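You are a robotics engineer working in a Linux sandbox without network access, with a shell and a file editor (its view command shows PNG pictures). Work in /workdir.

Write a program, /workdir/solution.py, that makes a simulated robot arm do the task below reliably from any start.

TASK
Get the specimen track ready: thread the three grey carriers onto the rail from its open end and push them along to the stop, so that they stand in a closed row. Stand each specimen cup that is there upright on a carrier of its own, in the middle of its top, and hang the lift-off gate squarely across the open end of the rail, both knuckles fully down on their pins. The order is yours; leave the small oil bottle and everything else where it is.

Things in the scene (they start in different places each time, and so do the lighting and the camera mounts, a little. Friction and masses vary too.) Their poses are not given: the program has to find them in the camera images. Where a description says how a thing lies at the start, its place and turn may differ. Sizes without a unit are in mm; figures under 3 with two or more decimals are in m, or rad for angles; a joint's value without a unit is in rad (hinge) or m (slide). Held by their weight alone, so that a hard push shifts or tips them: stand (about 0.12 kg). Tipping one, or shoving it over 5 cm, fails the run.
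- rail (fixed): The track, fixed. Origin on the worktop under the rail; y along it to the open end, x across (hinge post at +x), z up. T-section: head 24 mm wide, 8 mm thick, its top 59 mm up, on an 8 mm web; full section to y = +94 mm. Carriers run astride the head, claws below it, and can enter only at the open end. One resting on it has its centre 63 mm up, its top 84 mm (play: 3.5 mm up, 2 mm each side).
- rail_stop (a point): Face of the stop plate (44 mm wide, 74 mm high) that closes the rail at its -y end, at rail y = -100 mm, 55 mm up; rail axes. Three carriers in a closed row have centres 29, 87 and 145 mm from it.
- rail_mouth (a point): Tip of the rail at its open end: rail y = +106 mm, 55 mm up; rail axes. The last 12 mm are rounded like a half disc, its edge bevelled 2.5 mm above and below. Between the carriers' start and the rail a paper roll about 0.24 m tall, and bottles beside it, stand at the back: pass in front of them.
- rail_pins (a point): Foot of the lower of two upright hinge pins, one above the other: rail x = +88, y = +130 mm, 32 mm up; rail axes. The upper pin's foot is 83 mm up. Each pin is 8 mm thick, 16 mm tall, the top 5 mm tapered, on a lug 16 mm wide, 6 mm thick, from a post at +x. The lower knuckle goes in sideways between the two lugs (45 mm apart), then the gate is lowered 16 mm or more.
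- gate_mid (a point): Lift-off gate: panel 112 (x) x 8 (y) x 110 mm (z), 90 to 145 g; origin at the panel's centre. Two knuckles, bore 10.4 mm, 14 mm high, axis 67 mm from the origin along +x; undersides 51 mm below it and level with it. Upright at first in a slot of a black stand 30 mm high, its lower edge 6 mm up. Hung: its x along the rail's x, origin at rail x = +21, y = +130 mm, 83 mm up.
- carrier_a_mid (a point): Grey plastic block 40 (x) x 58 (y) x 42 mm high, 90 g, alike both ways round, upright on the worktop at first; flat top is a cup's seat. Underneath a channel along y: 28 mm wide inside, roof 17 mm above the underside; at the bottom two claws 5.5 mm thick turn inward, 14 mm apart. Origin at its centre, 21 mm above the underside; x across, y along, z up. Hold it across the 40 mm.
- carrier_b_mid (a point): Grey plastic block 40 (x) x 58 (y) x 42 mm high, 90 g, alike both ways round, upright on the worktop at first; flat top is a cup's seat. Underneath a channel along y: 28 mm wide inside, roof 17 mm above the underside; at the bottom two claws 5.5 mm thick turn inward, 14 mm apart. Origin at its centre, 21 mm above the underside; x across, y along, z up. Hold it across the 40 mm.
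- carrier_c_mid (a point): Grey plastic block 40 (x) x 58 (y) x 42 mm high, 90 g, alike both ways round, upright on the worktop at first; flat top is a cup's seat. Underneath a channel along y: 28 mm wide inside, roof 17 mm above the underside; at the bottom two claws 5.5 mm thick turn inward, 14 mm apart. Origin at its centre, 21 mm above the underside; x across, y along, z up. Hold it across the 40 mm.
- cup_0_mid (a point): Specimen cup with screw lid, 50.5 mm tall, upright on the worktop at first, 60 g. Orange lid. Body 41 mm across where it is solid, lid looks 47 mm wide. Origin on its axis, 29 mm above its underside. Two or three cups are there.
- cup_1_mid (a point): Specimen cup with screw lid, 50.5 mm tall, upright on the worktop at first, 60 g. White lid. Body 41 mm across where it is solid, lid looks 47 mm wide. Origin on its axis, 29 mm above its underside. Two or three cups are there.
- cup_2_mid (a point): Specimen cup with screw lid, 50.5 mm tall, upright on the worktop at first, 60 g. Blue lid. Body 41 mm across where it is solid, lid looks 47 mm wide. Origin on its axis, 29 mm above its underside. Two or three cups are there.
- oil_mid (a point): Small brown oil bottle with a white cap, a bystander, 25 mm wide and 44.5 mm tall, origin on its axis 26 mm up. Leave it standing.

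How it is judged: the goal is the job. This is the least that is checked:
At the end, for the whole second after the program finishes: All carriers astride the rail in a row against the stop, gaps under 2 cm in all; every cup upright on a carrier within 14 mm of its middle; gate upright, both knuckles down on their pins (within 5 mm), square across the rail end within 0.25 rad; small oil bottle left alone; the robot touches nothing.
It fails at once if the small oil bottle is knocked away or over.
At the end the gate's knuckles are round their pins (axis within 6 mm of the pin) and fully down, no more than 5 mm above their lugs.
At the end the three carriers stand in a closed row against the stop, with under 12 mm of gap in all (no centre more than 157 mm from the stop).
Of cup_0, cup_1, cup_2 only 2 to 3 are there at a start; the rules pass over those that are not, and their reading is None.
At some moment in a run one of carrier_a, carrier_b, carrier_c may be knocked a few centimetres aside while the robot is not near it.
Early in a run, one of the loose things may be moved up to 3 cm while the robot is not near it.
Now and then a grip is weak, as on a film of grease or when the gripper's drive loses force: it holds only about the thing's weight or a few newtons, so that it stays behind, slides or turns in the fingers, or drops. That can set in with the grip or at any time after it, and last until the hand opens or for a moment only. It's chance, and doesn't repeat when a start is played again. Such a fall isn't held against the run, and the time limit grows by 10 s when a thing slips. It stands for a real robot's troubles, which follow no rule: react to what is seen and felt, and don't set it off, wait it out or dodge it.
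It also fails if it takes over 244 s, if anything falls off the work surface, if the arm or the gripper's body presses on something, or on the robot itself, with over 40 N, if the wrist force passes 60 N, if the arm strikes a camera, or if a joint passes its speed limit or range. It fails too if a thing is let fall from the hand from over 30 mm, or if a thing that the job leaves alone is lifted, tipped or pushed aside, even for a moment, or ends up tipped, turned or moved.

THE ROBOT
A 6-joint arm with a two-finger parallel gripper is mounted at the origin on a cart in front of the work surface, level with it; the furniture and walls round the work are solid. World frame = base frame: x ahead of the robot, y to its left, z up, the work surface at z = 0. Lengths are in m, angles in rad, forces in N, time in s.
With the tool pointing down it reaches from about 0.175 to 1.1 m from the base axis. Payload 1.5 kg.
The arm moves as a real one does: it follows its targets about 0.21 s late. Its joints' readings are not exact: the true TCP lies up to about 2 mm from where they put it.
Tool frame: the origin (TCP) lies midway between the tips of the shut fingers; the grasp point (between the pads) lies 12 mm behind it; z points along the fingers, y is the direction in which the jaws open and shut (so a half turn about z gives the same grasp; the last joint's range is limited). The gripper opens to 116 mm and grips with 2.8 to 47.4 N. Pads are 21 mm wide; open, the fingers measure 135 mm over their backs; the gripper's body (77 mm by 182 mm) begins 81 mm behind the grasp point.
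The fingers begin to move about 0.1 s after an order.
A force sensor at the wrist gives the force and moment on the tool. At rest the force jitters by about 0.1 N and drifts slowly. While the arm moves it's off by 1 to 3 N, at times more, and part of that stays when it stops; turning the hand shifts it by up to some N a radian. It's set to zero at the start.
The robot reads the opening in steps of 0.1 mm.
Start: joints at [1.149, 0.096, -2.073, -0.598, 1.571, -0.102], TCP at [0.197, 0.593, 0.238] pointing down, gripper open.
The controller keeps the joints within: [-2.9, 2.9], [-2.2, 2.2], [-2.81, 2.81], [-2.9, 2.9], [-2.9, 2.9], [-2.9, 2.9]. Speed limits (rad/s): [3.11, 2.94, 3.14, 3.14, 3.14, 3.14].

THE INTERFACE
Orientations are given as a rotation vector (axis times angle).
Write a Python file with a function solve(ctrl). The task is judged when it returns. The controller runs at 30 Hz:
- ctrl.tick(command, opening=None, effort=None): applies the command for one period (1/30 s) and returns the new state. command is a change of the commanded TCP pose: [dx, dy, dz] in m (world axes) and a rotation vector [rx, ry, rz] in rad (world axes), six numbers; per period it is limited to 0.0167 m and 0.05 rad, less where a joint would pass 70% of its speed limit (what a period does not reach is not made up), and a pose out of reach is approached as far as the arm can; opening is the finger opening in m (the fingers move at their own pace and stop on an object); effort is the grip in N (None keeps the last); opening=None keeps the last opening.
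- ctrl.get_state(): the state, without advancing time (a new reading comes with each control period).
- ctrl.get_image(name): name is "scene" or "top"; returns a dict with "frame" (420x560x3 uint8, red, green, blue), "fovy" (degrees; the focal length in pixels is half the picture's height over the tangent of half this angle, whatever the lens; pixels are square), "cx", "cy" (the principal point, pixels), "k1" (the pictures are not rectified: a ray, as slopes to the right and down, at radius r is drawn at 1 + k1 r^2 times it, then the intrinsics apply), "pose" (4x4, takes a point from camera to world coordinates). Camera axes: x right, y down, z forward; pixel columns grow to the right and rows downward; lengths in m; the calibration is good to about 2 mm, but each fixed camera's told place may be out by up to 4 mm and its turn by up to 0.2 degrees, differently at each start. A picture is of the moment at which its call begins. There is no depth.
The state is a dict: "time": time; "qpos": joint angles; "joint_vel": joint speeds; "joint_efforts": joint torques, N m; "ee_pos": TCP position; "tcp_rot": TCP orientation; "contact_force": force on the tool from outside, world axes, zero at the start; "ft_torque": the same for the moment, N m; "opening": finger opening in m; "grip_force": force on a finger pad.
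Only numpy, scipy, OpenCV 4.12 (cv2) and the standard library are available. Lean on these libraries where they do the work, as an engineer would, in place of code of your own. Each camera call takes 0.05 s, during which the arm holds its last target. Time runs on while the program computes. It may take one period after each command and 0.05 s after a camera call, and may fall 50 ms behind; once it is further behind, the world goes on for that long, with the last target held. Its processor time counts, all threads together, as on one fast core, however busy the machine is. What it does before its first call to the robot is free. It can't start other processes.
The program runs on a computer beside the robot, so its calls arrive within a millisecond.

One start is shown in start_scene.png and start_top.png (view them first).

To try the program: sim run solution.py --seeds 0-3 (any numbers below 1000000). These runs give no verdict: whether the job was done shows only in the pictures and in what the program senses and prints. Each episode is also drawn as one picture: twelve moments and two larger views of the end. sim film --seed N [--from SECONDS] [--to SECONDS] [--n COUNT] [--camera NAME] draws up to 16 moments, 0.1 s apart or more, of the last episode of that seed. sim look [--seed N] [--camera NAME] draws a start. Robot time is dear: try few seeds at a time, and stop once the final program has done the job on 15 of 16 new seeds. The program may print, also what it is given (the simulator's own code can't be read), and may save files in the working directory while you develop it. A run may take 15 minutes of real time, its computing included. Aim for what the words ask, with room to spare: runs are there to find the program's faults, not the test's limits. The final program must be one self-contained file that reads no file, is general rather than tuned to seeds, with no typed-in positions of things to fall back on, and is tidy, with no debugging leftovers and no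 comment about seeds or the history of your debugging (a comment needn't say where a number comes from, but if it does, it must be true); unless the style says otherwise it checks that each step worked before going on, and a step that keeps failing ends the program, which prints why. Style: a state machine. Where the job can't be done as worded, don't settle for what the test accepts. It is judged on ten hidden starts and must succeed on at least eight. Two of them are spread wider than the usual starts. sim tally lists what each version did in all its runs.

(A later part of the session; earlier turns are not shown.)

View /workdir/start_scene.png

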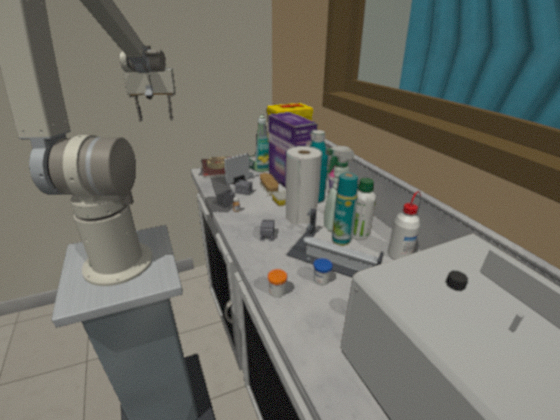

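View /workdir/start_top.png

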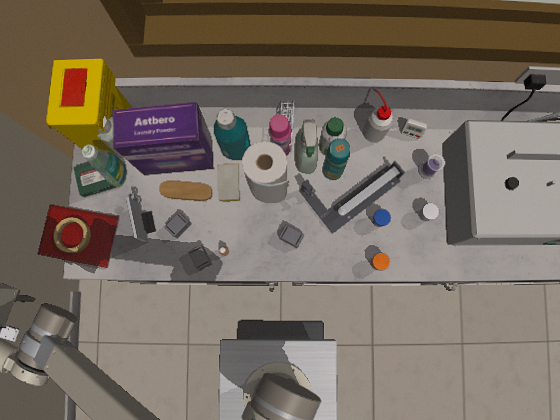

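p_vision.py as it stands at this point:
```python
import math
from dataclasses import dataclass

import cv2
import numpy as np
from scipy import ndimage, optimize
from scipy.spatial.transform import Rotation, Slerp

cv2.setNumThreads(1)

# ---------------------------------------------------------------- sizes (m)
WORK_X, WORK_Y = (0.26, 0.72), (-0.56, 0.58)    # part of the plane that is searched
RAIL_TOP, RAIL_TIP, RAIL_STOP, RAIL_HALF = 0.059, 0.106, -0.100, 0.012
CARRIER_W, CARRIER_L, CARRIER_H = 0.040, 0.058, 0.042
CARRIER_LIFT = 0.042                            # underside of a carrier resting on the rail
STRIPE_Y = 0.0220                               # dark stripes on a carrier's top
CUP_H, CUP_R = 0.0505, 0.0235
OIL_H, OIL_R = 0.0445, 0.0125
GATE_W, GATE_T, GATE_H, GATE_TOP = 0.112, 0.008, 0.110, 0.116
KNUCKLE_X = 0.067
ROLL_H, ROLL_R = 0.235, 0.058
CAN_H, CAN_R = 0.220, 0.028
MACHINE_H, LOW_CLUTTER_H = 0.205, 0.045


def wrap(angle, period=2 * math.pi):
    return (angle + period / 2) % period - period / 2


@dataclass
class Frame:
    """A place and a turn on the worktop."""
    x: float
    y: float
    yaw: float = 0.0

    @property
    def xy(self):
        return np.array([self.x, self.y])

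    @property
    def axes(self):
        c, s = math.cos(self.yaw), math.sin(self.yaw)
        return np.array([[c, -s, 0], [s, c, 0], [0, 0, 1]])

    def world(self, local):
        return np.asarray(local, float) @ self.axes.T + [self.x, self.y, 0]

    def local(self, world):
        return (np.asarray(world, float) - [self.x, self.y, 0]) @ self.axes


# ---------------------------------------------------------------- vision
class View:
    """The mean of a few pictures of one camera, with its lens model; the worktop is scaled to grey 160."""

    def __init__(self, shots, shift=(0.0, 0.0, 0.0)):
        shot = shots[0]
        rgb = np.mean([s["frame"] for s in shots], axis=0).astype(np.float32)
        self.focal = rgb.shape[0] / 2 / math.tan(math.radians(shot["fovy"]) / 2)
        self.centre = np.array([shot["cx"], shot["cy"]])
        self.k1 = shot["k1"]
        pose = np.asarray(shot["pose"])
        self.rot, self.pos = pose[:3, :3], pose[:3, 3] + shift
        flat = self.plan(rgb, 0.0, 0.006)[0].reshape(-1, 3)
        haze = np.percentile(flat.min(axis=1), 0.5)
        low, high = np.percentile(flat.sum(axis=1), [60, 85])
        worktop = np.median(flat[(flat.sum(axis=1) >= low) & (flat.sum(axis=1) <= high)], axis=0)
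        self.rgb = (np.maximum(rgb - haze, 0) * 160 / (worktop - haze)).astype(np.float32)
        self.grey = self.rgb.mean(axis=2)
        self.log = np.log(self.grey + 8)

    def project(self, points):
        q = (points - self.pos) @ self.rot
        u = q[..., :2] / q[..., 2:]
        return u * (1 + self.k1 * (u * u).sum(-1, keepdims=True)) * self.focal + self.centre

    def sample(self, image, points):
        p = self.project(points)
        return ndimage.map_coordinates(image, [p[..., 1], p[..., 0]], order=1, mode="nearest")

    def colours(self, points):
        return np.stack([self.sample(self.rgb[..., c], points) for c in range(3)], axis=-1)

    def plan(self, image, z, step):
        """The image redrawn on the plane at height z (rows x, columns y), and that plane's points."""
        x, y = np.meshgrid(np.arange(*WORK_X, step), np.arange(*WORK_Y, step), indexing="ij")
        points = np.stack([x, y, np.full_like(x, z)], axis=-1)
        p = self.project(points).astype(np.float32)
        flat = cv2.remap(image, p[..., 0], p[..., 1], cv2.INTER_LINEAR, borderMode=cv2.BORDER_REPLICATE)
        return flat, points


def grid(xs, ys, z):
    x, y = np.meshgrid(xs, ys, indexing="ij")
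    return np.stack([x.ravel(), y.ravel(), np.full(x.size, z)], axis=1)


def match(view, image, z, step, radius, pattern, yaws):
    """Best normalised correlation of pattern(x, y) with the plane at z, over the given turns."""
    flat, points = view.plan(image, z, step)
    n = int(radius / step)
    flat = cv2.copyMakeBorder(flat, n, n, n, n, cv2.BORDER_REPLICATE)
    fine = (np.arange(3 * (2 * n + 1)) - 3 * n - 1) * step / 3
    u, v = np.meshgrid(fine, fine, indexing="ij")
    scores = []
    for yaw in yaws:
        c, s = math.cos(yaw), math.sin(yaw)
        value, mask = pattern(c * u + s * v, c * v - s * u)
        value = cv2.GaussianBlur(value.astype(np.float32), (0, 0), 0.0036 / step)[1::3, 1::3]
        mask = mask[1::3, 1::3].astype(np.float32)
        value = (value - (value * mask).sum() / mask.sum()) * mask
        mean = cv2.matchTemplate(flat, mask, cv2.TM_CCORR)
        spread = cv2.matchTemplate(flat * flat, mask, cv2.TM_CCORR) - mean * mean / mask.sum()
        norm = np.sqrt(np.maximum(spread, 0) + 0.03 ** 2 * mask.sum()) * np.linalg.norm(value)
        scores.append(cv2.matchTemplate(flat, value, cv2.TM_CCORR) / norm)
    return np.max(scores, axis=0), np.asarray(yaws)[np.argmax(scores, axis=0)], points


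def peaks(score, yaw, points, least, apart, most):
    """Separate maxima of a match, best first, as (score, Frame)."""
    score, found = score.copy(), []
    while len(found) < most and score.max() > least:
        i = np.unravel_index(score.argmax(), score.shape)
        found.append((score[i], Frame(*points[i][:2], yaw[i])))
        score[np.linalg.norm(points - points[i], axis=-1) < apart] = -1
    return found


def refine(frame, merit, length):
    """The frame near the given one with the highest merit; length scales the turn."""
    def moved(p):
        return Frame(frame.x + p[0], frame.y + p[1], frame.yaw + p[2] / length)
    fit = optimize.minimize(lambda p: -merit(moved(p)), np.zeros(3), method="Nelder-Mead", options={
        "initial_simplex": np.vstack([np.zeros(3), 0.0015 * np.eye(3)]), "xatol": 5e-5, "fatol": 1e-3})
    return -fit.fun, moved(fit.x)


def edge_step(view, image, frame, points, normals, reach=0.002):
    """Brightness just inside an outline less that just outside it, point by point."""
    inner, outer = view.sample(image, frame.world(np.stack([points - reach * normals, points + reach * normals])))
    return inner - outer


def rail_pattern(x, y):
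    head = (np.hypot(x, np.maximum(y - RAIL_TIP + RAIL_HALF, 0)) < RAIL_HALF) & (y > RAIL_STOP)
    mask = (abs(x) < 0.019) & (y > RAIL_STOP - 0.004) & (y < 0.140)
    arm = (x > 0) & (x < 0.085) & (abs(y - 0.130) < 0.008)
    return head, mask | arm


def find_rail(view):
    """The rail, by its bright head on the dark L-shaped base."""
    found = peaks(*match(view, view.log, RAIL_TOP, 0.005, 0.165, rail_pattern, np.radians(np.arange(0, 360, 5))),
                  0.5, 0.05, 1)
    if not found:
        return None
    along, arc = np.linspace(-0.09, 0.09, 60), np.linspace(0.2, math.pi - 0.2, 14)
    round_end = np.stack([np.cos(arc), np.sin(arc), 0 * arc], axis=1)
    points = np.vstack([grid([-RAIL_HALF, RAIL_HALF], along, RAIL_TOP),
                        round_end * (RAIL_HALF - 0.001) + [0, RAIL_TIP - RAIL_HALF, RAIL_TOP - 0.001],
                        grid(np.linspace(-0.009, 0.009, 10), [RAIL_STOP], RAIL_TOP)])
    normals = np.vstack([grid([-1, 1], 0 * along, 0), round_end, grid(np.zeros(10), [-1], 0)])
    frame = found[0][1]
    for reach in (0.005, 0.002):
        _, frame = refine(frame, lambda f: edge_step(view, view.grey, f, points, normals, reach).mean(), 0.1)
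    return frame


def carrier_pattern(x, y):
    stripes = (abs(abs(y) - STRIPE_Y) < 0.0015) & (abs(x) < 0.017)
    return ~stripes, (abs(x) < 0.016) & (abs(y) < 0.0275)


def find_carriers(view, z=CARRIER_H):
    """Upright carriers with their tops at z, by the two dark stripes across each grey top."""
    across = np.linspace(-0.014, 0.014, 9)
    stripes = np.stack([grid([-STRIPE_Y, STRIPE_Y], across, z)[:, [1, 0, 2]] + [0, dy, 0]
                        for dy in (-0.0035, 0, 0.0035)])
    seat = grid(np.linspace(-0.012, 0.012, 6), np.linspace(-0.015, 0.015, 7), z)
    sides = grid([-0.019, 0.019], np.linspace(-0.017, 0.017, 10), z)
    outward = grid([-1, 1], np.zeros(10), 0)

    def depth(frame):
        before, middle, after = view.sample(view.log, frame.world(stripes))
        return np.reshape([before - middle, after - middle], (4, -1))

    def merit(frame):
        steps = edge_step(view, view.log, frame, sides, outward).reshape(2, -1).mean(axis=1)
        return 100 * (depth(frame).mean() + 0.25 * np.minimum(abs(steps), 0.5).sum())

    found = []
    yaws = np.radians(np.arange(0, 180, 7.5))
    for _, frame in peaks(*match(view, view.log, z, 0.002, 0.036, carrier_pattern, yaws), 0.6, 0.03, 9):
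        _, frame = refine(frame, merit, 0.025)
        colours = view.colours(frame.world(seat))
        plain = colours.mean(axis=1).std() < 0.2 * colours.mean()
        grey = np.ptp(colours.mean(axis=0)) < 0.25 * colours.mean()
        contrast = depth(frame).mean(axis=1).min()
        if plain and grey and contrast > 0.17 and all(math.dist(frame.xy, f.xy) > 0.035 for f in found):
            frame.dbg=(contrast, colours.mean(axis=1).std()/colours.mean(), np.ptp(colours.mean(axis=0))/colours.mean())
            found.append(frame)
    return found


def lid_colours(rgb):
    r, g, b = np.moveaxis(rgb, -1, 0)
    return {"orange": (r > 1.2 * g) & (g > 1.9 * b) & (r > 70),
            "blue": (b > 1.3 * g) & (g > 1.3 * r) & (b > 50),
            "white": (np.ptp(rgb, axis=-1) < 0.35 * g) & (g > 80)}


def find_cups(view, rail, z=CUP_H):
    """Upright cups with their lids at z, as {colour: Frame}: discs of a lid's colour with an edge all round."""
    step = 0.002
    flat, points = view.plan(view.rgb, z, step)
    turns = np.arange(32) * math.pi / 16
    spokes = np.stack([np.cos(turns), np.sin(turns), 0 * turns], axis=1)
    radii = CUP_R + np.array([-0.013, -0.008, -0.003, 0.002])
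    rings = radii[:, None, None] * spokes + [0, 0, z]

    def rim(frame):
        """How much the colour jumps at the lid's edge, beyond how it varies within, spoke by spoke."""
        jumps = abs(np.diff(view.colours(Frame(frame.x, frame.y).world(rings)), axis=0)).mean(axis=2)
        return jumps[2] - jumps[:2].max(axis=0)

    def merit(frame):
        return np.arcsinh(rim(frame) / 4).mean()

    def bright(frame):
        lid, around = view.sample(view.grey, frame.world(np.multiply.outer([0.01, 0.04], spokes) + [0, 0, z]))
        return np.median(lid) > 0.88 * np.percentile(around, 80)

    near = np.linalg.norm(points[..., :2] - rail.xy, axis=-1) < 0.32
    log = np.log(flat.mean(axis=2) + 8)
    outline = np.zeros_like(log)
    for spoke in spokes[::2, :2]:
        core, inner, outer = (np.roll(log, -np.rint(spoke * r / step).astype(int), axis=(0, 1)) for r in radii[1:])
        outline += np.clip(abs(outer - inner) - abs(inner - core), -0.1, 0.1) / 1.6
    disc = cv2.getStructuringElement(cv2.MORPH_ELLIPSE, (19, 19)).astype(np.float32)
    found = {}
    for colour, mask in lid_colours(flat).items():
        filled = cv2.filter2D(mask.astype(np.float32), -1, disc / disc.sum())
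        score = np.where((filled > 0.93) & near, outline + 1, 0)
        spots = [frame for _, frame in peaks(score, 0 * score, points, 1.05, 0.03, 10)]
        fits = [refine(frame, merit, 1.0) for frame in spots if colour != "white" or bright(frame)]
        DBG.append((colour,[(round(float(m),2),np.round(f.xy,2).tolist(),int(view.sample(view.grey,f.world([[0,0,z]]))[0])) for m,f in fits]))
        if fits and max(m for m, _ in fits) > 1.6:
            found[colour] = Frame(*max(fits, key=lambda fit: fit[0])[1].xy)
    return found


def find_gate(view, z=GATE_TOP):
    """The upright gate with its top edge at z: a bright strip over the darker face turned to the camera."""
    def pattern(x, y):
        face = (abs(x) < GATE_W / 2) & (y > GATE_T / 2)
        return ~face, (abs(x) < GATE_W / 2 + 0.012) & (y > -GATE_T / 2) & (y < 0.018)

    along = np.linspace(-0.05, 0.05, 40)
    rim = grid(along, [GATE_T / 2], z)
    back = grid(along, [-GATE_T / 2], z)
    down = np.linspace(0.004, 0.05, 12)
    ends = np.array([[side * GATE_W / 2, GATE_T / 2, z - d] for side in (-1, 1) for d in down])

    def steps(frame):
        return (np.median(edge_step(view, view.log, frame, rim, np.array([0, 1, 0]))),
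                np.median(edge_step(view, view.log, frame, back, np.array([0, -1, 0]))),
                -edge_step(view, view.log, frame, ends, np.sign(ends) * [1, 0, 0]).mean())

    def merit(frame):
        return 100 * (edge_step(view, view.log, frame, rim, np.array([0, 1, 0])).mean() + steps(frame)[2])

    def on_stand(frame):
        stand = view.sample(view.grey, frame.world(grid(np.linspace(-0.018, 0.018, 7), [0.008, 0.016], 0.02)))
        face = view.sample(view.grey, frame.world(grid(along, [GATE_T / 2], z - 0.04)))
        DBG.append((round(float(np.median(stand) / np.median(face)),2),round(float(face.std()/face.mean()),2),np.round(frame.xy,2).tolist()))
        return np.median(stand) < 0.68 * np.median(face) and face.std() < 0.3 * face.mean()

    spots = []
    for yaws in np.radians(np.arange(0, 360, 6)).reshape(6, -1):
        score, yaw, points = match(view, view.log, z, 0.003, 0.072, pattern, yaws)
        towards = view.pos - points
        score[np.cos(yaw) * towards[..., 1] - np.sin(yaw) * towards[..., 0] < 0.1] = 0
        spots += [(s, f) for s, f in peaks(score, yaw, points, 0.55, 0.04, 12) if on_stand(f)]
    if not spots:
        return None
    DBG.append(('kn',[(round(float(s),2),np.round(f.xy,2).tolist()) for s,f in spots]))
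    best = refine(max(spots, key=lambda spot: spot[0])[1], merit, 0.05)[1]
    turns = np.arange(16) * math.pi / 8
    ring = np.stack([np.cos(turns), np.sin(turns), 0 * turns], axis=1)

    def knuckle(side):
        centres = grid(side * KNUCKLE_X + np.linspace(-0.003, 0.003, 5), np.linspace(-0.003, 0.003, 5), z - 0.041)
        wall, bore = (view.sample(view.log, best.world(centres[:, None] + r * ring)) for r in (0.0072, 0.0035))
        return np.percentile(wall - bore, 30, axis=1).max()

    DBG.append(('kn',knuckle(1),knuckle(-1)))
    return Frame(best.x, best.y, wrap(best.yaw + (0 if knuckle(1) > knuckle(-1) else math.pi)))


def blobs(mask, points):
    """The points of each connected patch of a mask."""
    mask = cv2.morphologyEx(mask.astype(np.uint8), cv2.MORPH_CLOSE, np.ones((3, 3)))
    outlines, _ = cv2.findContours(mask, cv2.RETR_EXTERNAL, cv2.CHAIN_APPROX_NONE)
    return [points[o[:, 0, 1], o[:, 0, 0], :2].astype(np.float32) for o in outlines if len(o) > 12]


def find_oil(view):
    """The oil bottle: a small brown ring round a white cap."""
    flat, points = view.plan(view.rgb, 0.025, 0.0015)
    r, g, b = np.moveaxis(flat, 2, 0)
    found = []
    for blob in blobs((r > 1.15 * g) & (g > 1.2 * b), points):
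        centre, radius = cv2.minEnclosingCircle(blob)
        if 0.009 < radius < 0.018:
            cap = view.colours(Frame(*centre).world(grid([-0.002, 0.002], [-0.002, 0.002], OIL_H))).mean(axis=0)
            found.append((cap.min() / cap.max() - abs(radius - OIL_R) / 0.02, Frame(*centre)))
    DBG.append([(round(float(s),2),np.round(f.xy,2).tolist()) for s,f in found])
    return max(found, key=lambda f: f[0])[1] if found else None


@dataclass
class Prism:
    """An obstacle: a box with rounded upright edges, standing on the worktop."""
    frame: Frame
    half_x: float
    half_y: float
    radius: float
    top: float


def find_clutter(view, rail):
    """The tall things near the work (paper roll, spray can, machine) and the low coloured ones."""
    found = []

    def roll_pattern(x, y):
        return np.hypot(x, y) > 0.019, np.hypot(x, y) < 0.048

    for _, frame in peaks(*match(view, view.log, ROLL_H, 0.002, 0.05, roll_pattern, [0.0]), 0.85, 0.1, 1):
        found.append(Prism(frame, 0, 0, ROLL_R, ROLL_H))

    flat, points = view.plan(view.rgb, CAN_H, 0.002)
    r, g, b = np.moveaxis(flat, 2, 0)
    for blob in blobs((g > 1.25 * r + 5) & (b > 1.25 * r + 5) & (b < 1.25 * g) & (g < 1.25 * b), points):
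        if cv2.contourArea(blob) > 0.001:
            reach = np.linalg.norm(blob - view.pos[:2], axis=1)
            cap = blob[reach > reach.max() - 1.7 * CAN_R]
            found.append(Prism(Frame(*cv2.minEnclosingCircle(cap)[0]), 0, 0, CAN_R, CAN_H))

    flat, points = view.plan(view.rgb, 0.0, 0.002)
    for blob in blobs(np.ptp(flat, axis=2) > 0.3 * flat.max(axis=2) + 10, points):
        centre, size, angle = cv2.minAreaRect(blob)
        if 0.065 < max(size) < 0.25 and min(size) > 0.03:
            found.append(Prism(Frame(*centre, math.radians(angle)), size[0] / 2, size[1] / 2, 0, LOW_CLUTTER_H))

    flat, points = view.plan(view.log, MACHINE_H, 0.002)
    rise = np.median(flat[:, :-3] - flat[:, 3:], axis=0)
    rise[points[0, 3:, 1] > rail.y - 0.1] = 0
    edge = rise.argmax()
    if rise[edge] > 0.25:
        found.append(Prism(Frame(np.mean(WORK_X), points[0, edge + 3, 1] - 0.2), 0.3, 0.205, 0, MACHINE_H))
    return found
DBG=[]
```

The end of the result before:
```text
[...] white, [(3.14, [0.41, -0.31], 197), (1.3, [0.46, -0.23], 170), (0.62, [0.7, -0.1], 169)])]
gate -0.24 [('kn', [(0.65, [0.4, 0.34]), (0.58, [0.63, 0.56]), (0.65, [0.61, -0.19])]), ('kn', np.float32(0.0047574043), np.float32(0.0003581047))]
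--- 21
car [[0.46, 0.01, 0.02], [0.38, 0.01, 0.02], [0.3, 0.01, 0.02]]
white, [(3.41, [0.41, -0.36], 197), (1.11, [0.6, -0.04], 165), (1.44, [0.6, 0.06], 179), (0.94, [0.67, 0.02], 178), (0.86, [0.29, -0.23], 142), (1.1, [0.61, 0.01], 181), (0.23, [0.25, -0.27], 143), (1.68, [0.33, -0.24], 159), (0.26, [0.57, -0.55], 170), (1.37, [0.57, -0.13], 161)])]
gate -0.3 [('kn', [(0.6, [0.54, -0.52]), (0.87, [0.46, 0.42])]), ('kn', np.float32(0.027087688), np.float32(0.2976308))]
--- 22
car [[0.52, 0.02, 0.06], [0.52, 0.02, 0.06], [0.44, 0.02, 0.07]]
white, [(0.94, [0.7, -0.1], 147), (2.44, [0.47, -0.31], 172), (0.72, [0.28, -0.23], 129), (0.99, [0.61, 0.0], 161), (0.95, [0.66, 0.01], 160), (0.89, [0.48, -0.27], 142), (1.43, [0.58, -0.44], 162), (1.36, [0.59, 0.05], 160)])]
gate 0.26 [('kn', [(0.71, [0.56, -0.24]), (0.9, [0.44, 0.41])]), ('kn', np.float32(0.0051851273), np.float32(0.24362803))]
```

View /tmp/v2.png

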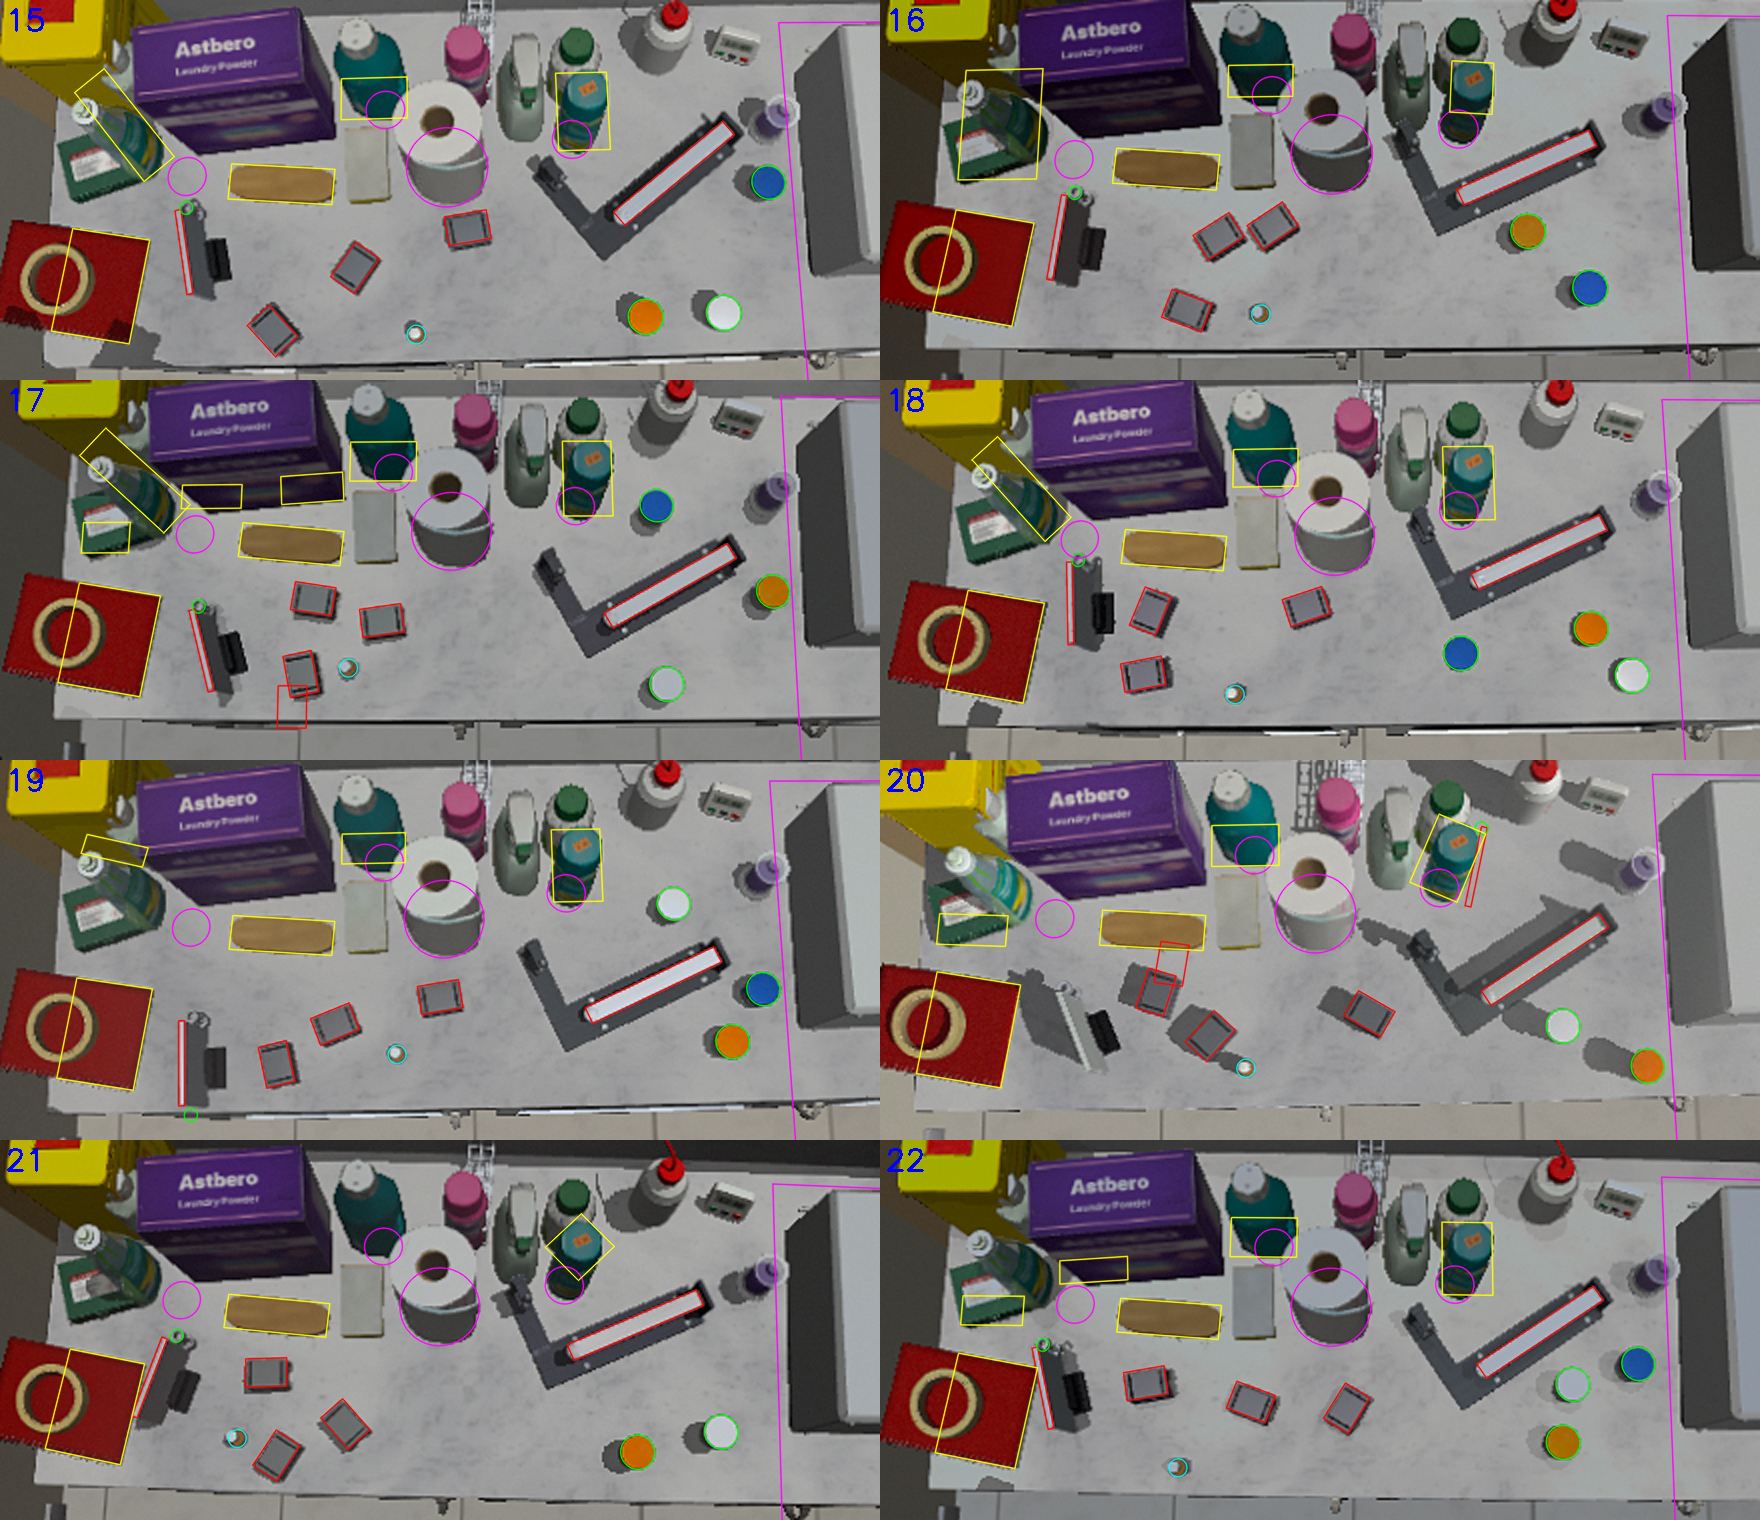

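```bash
cd /workdir; cat > t3.py <<'E'
from p_vision import *
import pickle
A=[];S=[];G={}
for k in range(19):
    o=pickle.load(open('d/g%d.pk'%k,'rb')); v=View(o['top']); g=find_gate(v); w=View(o['scene']); G[k]=(g.x,g.y,g.yaw)
    xs=np.arange(.09,-.09,-.0003);ys=np.arange(.05,-.06,-.0003)
    A.append([v.sample(v.grey,g.world(grid(xs,ys,z))).reshape(len(xs),len(ys)) for z in (.116,.075,.03,.0)])
pickle.dump(G,open('G.pk','wb'))
A=np.mean(A,0)
for a in A:
    for m in range(-8,9): a[int(300+m*33.33),:8]=255
    for m in range(-5,5): a[:8,int(166.7-m*33.33)]=255
    a[300,160:174]=255;a[293:307,167]=255
cv2.imwrite('/tmp/a.png',np.hstack(A).clip(0,255).astype('u1'))
E
python3 t3.py
```

View /tmp/a.png

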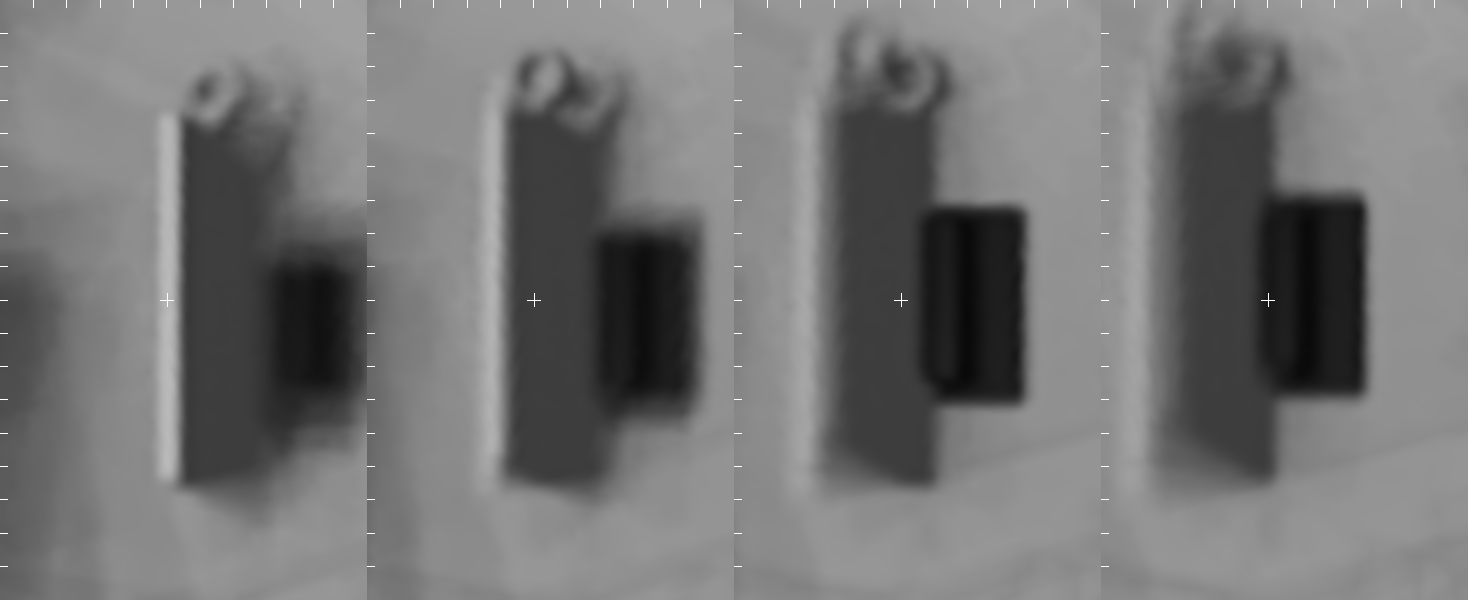

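```bash
cd /workdir; python3 - <<'E'
s=open('p_vision.py').read()
def rep(a,b):
    global s
    assert a in s,a
    s=s.replace(a,b)
def between(a,b,new):
    global s
    i=s.index(a);j=s.index(b,i);s=s[:i]+new+s[j:]
between('def find_gate','def blobs','''def panel_edges(view, frame, top):
    """The contrast along each edge of an upright gate whose +y face is turned to the camera."""
    along, w, t = np.linspace(-0.05, 0.05, 30), GATE_W / 2, GATE_T / 2
    down = top - np.linspace(0.004, 0.1, 30)[:, None] * [1, 0, 0]
    edges = [(grid(along, [t], top), [0, 1, 0]), (grid(along, [-t], top), [0, -1, 0]),
             (grid(np.sign(along) * 0.045 + along / 5, [t], top - GATE_H), [0, 1, 0])]
    edges += [(np.column_stack([np.full(30, side * w), np.full(30, t), down[:, 0]]), [side, 0, 0]) for side in (-1, 1)]
    points, normals = np.array([p for p, _ in edges]), np.array([n for _, n in edges])
    return abs(edge_step(view, view.log, frame, points, normals[:, None]).mean(axis=1))


def find_gate(view):
    """The gate in its stand: the stand is a black patch in front of the panel, whose edges give the exact pose."""
    def pattern(x, y):
        return (abs(x) > STAND_HALF) | (abs(y) > 0.0135), (abs(x) < STAND_HALF + 0.009) & (abs(y) < 0.022)

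    along, out = np.linspace(-0.026, 0.026, 16), np.linspace(0.012, 0.026, 8)
    outline = np.vstack([grid(along, [0.029], 0), grid([-STAND_HALF, STAND_HALF], out, 0.004)])
    normals = np.vstack([grid(0 * along, [1], 0), grid([-1, 1], 0 * out, 0)])

    def merit(frame):
        stand = -edge_step(view, view.log, frame, outline, normals).mean()
        return 100 * (np.sqrt(panel_edges(view, frame, GATE_TOP) + 0.05).sum() + stand)

    fits = []
    yaws = np.radians(np.arange(0, 180, 6))
    for _, spot in peaks(*match(view, view.log, 0.0, 0.003, 0.045, pattern, yaws), 0.65, 0.04, 8):
        if spot.local(view.pos)[1] < 0:
            spot.yaw += math.pi
        patch = view.colours(spot.world(grid(along, [-0.008, 0, 0.008], 0)))
        if np.median(patch, axis=0).max() < 60:
            x, y, _ = spot.world([0, -0.0155, 0])
            fits += [refine(Frame(x, y, spot.yaw + turn), merit, 0.05) for turn in (-0.06, 0, 0.06)]
    DBG.append(('kn',[(round(float(s)),np.round(f.xy,2).tolist()) for s,f in fits]))
    if not fits:
        return None
    gate = max(fits, key=lambda fit: fit[0])[1]
    turns = np.arange(16) * math.pi / 8
    ring = np.stack([np.cos(turns), np.sin(turns), 0 * turns], axis=1)

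    def knuckles(side):
        """How much the picture shows a ring at that end, with the end away from the robot favoured."""
        centres = grid(side * KNUCKLE_X + np.linspace(-0.003, 0.003, 5), np.linspace(-0.003, 0.003, 5), 0.075)
        wall, bore = (view.sample(view.log, gate.world(centres[:, None] + r * ring)) for r in (0.0072, 0.0035))
        return np.percentile(wall - bore, 30, axis=1).max() + 0.1 * side * math.cos(gate.yaw)

    return Frame(gate.x, gate.y, wrap(gate.yaw + (0 if knuckles(1) > knuckles(-1) else math.pi)))


''')
rep('''    down = top - np.linspace(0.004, 0.1, 30)[:, None] * [1, 0, 0]''','''    down = top - np.linspace(0.004, 0.1, 30)''')
rep("down[:, 0]","down")
rep("KNUCKLE_X = 0.067","KNUCKLE_X, STAND_HALF = 0.067, 0.030")
rep("in fits) > 1.6","in fits) > 2.1")
rep("all(math.dist(frame.xy, f.xy) > 0.035 for f in found)","not any(overlap(frame, f) for f in found)")
rep('''    found = []
    yaws = np.radians(np.arange(0, 180, 7.5))''','''    def overlap(a, b):
        return np.all(abs(b.local([a.x, a.y, 0])[:2]) < [CARRIER_W - 0.005, CARRIER_L - 0.006])

    found = []
    yaws = np.radians(np.arange(0, 180, 7.5))''')
rep("        if cv2.contourArea(blob) > 0.001:","        if cv2.contourArea(blob) > 0.001 and math.dist(blob.mean(axis=0), rail.xy) < 0.3:")
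open('p_vision.py','w').write(s)
E
python3 t2.py s $(seq 0 22) | grep '^gate\|^car\|^---' | paste - - - ; python3 -c "
from p_vision import *
import pickle
G=pickle.load(open('G.pk','rb'))
for k in G:
    g=find_gate(View(pickle.load(open('d/g%d.pk'%k,'rb'))['top']));print(k,np.round(Frame(*G[k]).local([g.x,g.y,0])*1e3,1),round(np.degrees(g.yaw-G[k][2]),1))
"
```

```text
--- s	car [[0.43, 0.01, 0.07], [0.44, 0.02, 0.07], [0.49, 0.02, 0.06]]	gate 0.21 [('kn', [(419, [0.47, 0.39]), (419, [0.47, 0.39]), (419, [0.47, 0.39]), (216, [0.69, -0.07]), (246, [0.69, -0.07]), (246, [0.69, -0.07]), (261, [0.71, 0.24]), (261, [0.71, 0.24]), (244, [0.71, 0.24])])]
--- 0	car [[0.64, 0.01, 0.11], [0.8, 0.01, 0.11], [0.52, 0.01, 0.1]]	gate -0.07 [('kn', [(440, [0.44, 0.4]), (440, [0.44, 0.4]), (440, [0.44, 0.4]), (202, [0.69, 0.44]), (247, [0.69, 0.44]), (247, [0.69, 0.44]), (252, [0.71, 0.24]), (252, [0.71, 0.24]), (252, [0.71, 0.24]), (193, [0.55, -0.08]), (194, [0.54, -0.07]), (239, [0.53, -0.07]), (282, [0.65, 0.23]), (282, [0.65, 0.23]), (282, [0.65, 0.23])])]
--- 1	car [[0.68, 0.01, 0.08], [0.66, 0.01, 0.08], [0.57, 0.01, 0.07]]	gate 0.19 [('kn', [(428, [0.45, 0.41]), (428, [0.45, 0.41]), (428, [0.45, 0.41]), (238, [0.72, 0.24]), (214, [0.72, 0.24]), (219, [0.72, 0.24]), (292, [0.66, 0.22]), (292, [0.66, 0.22]), (292, [0.66, 0.22]), (210, [0.7, 0.44]), (246, [0.7, 0.44]), (244, [0.7, 0.44])])]
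--- 2	car [[0.45, 0.01, 0.03], [0.47, 0.02, 0.03], [0.42, 0.02, 0.03]]	gate -0.35 [('kn', [(507, [0.46, 0.4]), (507, [0.46, 0.4]), (507, [0.46, 0.4]), (290, [0.52, -0.22]), (290, [0.52, -0.22]), (290, [0.52, -0.22]), (233, [0.7, 0.45]), (270, [0.7, 0.44]), (270, [0.7, 0.44]), (261, [0.56, -0.3]), (261, [0.56, -0.3]), (273, [0.56, -0.3]), (268, [0.54, -0.26]), (268, [0.54, -0.26]), (266, [0.54, -0.25]), (247, [0.72, 0.24]), (247, [0.72, 0.24]), (247, [0.72, 0.24])])]
--- 3	car [[0.6, 0.01, 0.05], [0.76, 0.02, 0.05], [0.94, 0.02, 0.05]]	gate -0.28 [('kn', [(458, [0.36, 0.39]), (458, [0.36, 0.39]), (458, [0.36, 0.39]), (291, [0.66, 0.22]), (291, [0.66, 0.22]), (291, [0.66, 0.22]), (245, [0.71, 0.24]), (218, [0.71, 0.24]), (225, [0.71, 0.24]), (237, [0.69, 0.43]), (237, [0.69, 0.43]), (237, [0.69, 0.43])])]
--- 4	car [[0.56, 0.01, 0.08], [0.72, 0.02, 0.08], [0.42, 0.01, 0.08]]	gate -0.26 [('kn', [(478, [0.45, 0.39]), (478, [0.45, 0.39]), (478, [0.45, 0.39]), (248, [0.69, 0.44]), (248, [0.69, 0.44]), (248, [0.69, 0.44]), (243, [0.71, 0.24]), (227, [0.71, 0.24]), (229, [0.71, 0.24])])]
--- 5	car [[0.6, 0.02, 0.03], [0.54, 0.02, 0.03], [0.42, 0.01, 0.03]]	gate -0.37 [('kn', [(507, [0.4, 0.4]), (507, [0.4, 0.4]), (507, [0.4, 0.4]), (188, [0.64, -0.44]), (188, [0.64, -0.44]), (188, [0.65, -0.44]), (206, [0.56, -0.08]), (224, [0.56, -0.08]), (224, [0.56, -0.08]), (229, [0.7, 0.44]), (269, [0.7, 0.44]), (269, [0.7, 0.44]), (257, [0.72, 0.24]), (236, [0.72, 0.24]), (236, [0.72, 0.24])])]
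--- 6	car [[0.42, 0.02, 0.1], [0.4, 0.01, 0.09], [0.35, 0.01, 0.09], [0.24, 0.15, 0.02]]	gate -0.13 [('kn', [(512, [0.47, 0.4]), (512, [0.47, 0.4]), (512, [0.47, 0.4]), (199, [0.58, -0.11]), (207, [0.58, -0.11]), (207, [0.58, -0.11])])]
--- 7	car [[0.73, 0.01, 0.07], [0.86, 0.01, 0.07], [0.66, 0.01, 0.08]]	gate 0.27 [('kn', [(233, [0.54, -0.17]), (233, [0.54, -0.17]), (231, [0.54, -0.17]), (184, [0.64, -0.44]), (188, [0.64, -0.44]), (189, [0.64, -0.44]), (514, [0.4, 0.32]), (514, [0.4, 0.32]), (514, [0.4, 0.32]), (214, [0.69, 0.43]), (261, [0.7, 0.44]), (261, [0.7, 0.44]), (276, [0.71, 0.24]), (276, [0.71, 0.24]), (241, [0.71, 0.24])])]
--- 8	car [[0.6, 0.02, 0.06], [0.82, 0.02, 0.06], [0.6, 0.02, 0.06]]	gate -0.1 [('kn', [(483, [0.45, 0.38]), (288, [0.45, 0.38]), (483, [0.45, 0.38]), (231, [0.7, 0.44]), (257, [0.7, 0.44]), (257, [0.7, 0.44]), (186, [0.54, -0.09]), (206, [0.55, -0.1]), (206, [0.55, -0.1]), (247, [0.72, 0.24]), (220, [0.72, 0.24]), (226, [0.72, 0.24])])]
--- 9	car [[0.52, 0.01, 0.02], [0.53, 0.01, 0.02], [0.51, 0.01, 0.02]]	gate 0.33 [('kn', [(490, [0.43, 0.4]), (490, [0.43, 0.4]), (490, [0.43, 0.4]), (175, [0.54, -0.11]), (211, [0.53, -0.11]), (211, [0.53, -0.11]), (212, [0.7, 0.45]), (248, [0.71, 0.44]), (248, [0.71, 0.44]), (282, [0.49, -0.23]), (282, [0.49, -0.23]), (282, [0.49, -0.23])])]
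--- 10	car [[0.6, 0.02, 0.06], [0.52, 0.02, 0.06], [0.38, 0.02, 0.06]]	gate 0.27 [('kn', [(403, [0.45, 0.39]), (403, [0.45, 0.39]), (403, [0.45, 0.39]), (230, [0.61, -0.11]), (238, [0.61, -0.11]), (247, [0.61, -0.11])])]
--- 11	car [[0.48, 0.01, 0.13], [0.44, 0.01, 0.13], [0.42, 0.01, 0.13]]	gate -0.3 [('kn', [(489, [0.39, 0.35]), (489, [0.39, 0.35]), (489, [0.39, 0.35]), (222, [0.71, 0.24]), (222, [0.71, 0.24]), (209, [0.71, 0.24]), (214, [0.69, 0.44]), (234, [0.69, 0.44]), (243, [0.69, 0.44]), (261, [0.46, -0.26]), (261, [0.46, -0.26]), (252, [0.45, -0.26]), (305, [0.65, 0.22]), (305, [0.65, 0.22]), (305, [0.65, 0.22])])]
--- 12	car [[0.81, 0.02, 0.08], [0.52, 0.01, 0.07], [0.6, 0.01, 0.08], [0.21, 0.02, 0.01]]	gate -0.31 [('kn', [(489, [0.45, 0.39]), (489, [0.45, 0.39]), (489, [0.45, 0.39]), (215, [0.7, 0.44]), (263, [0.7, 0.44]), (263, [0.7, 0.44]), (259, [0.72, 0.24]), (259, [0.72, 0.24]), (259, [0.72, 0.24]), (210, [0.57, -0.08]), (210, [0.58, -0.08]), (213, [0.58, -0.08])])]
--- 13	car [[0.7, 0.02, 0.06], [0.44, 0.02, 0.06], [0.67, 0.02, 0.06]]	gate -0.41 [('kn', [(495, [0.44, 0.41]), (495, [0.44, 0.41]), (495, [0.44, 0.41]), (197, [0.59, -0.09]), (196, [0.59, -0.09]), (210, [0.6, -0.09])])]
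--- 14	car [[0.57, 0.01, 0.06], [0.61, 0.01, 0.06], [0.42, 0.01, 0.06]]	gate 0.1 [('kn', [(217, [0.54, -0.16]), (246, [0.54, -0.16]), (246, [0.54, -0.16]), (501, [0.39, 0.35]), (501, [0.39, 0.35]), (501, [0.39, 0.35]), (217, [0.69, 0.44]), (263, [0.69, 0.44]), (266, [0.69, 0.44]), (263, [0.71, 0.24]), (263, [0.71, 0.24]), (265, [0.71, 0.24])])]
--- 15	car [[0.48, 0.02, 0.1], [0.6, 0.01, 0.1], [0.5, 0.02, 0.1]]	gate 0.18 [('kn', [(447, [0.45, 0.38]), (447, [0.45, 0.38]), (447, [0.45, 0.38]), (229, [0.72, 0.24]), (228, [0.72, 0.24]), (228, [0.72, 0.25])])]
--- 16	car [[0.46, 0.02, 0.05], [0.58, 0.02, 0.05], [0.48, 0.02, 0.05]]	gate -0.12 [('kn', [(512, [0.45, 0.39]), (512, [0.45, 0.39]), (512, [0.45, 0.39]), (193, [0.65, -0.43]), (200, [0.64, -0.44]), (200, [0.64, -0.44]), (248, [0.72, 0.25]), (251, [0.72, 0.25]), (251, [0.72, 0.25]), (242, [0.6, -0.09]), (242, [0.6, -0.09]), (221, [0.6, -0.08]), (244, [0.7, 0.45]), (280, [0.7, 0.44]), (280, [0.7, 0.44])])]
--- 17	car [[0.44, 0.01, 0.06], [0.85, 0.01, 0.06], [0.49, 0.01, 0.06]]	gate 0.28 [('kn', [(473, [0.4, 0.36]), (473, [0.4, 0.36]), (473, [0.4, 0.36]), (200, [0.52, -0.13]), (200, [0.52, -0.13]), (200, [0.52, -0.13]), (216, [0.69, 0.44]), (255, [0.7, 0.44]), (255, [0.7, 0.44]), (253, [0.71, 0.24]), (225, [0.71, 0.24]), (225, [0.72, 0.24]), (180, [0.64, -0.45]), (178, [0.64, -0.44]), (195, [0.63, -0.45])])]
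--- 18	car [[0.63, 0.02, 0.09], [0.59, 0.02, 0.09], [0.61, 0.01, 0.08]]	gate 0.07 [('kn', [(488, [0.47, 0.39]), (488, [0.47, 0.39]), (488, [0.47, 0.39]), (206, [0.7, 0.45]), (245, [0.7, 0.44]), (245, [0.7, 0.44])])]
--- 19	car [[0.45, 0.02, 0.03], [0.4, 0.02, 0.04], [0.34, 0.02, 0.03]]	gate 0.04 [('kn', [(443, [0.37, 0.38]), (443, [0.37, 0.38]), (443, [0.37, 0.38]), (201, [0.7, 0.45]), (230, [0.7, 0.44]), (230, [0.7, 0.44]), (210, [0.72, 0.25]), (211, [0.72, 0.25]), (211, [0.72, 0.25])])]
--- 20	car [[0.41, 0.01, 0.07], [0.46, 0.01, 0.07], [0.45, 0.01, 0.07]]	gate 0.41 [('kn', [(401, [0.41, 0.34]), (401, [0.41, 0.34]), (401, [0.41, 0.34]), (207, [0.52, -0.12]), (207, [0.52, -0.13]), (207, [0.52, -0.13])])]
--- 21	car [[0.46, 0.01, 0.02], [0.38, 0.01, 0.02], [0.3, 0.01, 0.02]]	gate -0.31 [('kn', [(439, [0.46, 0.42]), (439, [0.46, 0.42]), (439, [0.46, 0.42]), (225, [0.71, 0.27]), (225, [0.71, 0.27]), (225, [0.71, 0.27]), (253, [0.7, 0.44]), (253, [0.7, 0.44]), (254, [0.7, 0.44]), (212, [0.65, -0.44]), (186, [0.65, -0.43]), (189, [0.65, -0.43])])]
--- 22	car [[0.52, 0.02, 0.06], [0.52, 0.02, 0.06], [0.44, 0.02, 0.07]]	gate 0.27 [('kn', [(482, [0.45, 0.41]), (482, [0.45, 0.41]), (482, [0.45, 0.41]), (296, [0.66, 0.22]), (302, [0.66, 0.22]), (302, [0.66, 0.22]), (251, [0.71, 0.24]), (251, [0.71, 0.24]), (225, [0.71, 0.24])])]
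0 [0.3 0.1 0. ] 0.1
1 [ 0.9 -0.3  0. ] 0.8
2 [-0.1  0.4  0. ] 0.2
3 [-0.2 -0.7  0. ] -0.5
4 [-0.5  0.2  0. ] -0.4
5 [-0.2  0.2  0. ] -0.6
6 [ 0.2 -0.1  0. ] 0.0
7 [ 1.4 -0.3  0. ] 0.5
8 [ 0.3 -0.2  0. ] 0.6
9 [ 1.  -0.2  0. ] 0.2
10 [ 3.5 -0.3  0. ] -0.1
11 [-0.3  0.   0. ] -0.3
12 [ 0.3 -0.   0. ] 0.6
13 [-0.4 -0.2  0. ] -0.8
14 [ 0.2 -0.2  0. ] 0.5
15 [ 1.9 -0.2  0. ] 0.1
16 [ 0.5 -0.   0. ] 0.2
17 [ 1.2 -0.4  0. ] 0.5
18 [1.  0.1 0. ] 0.2
```

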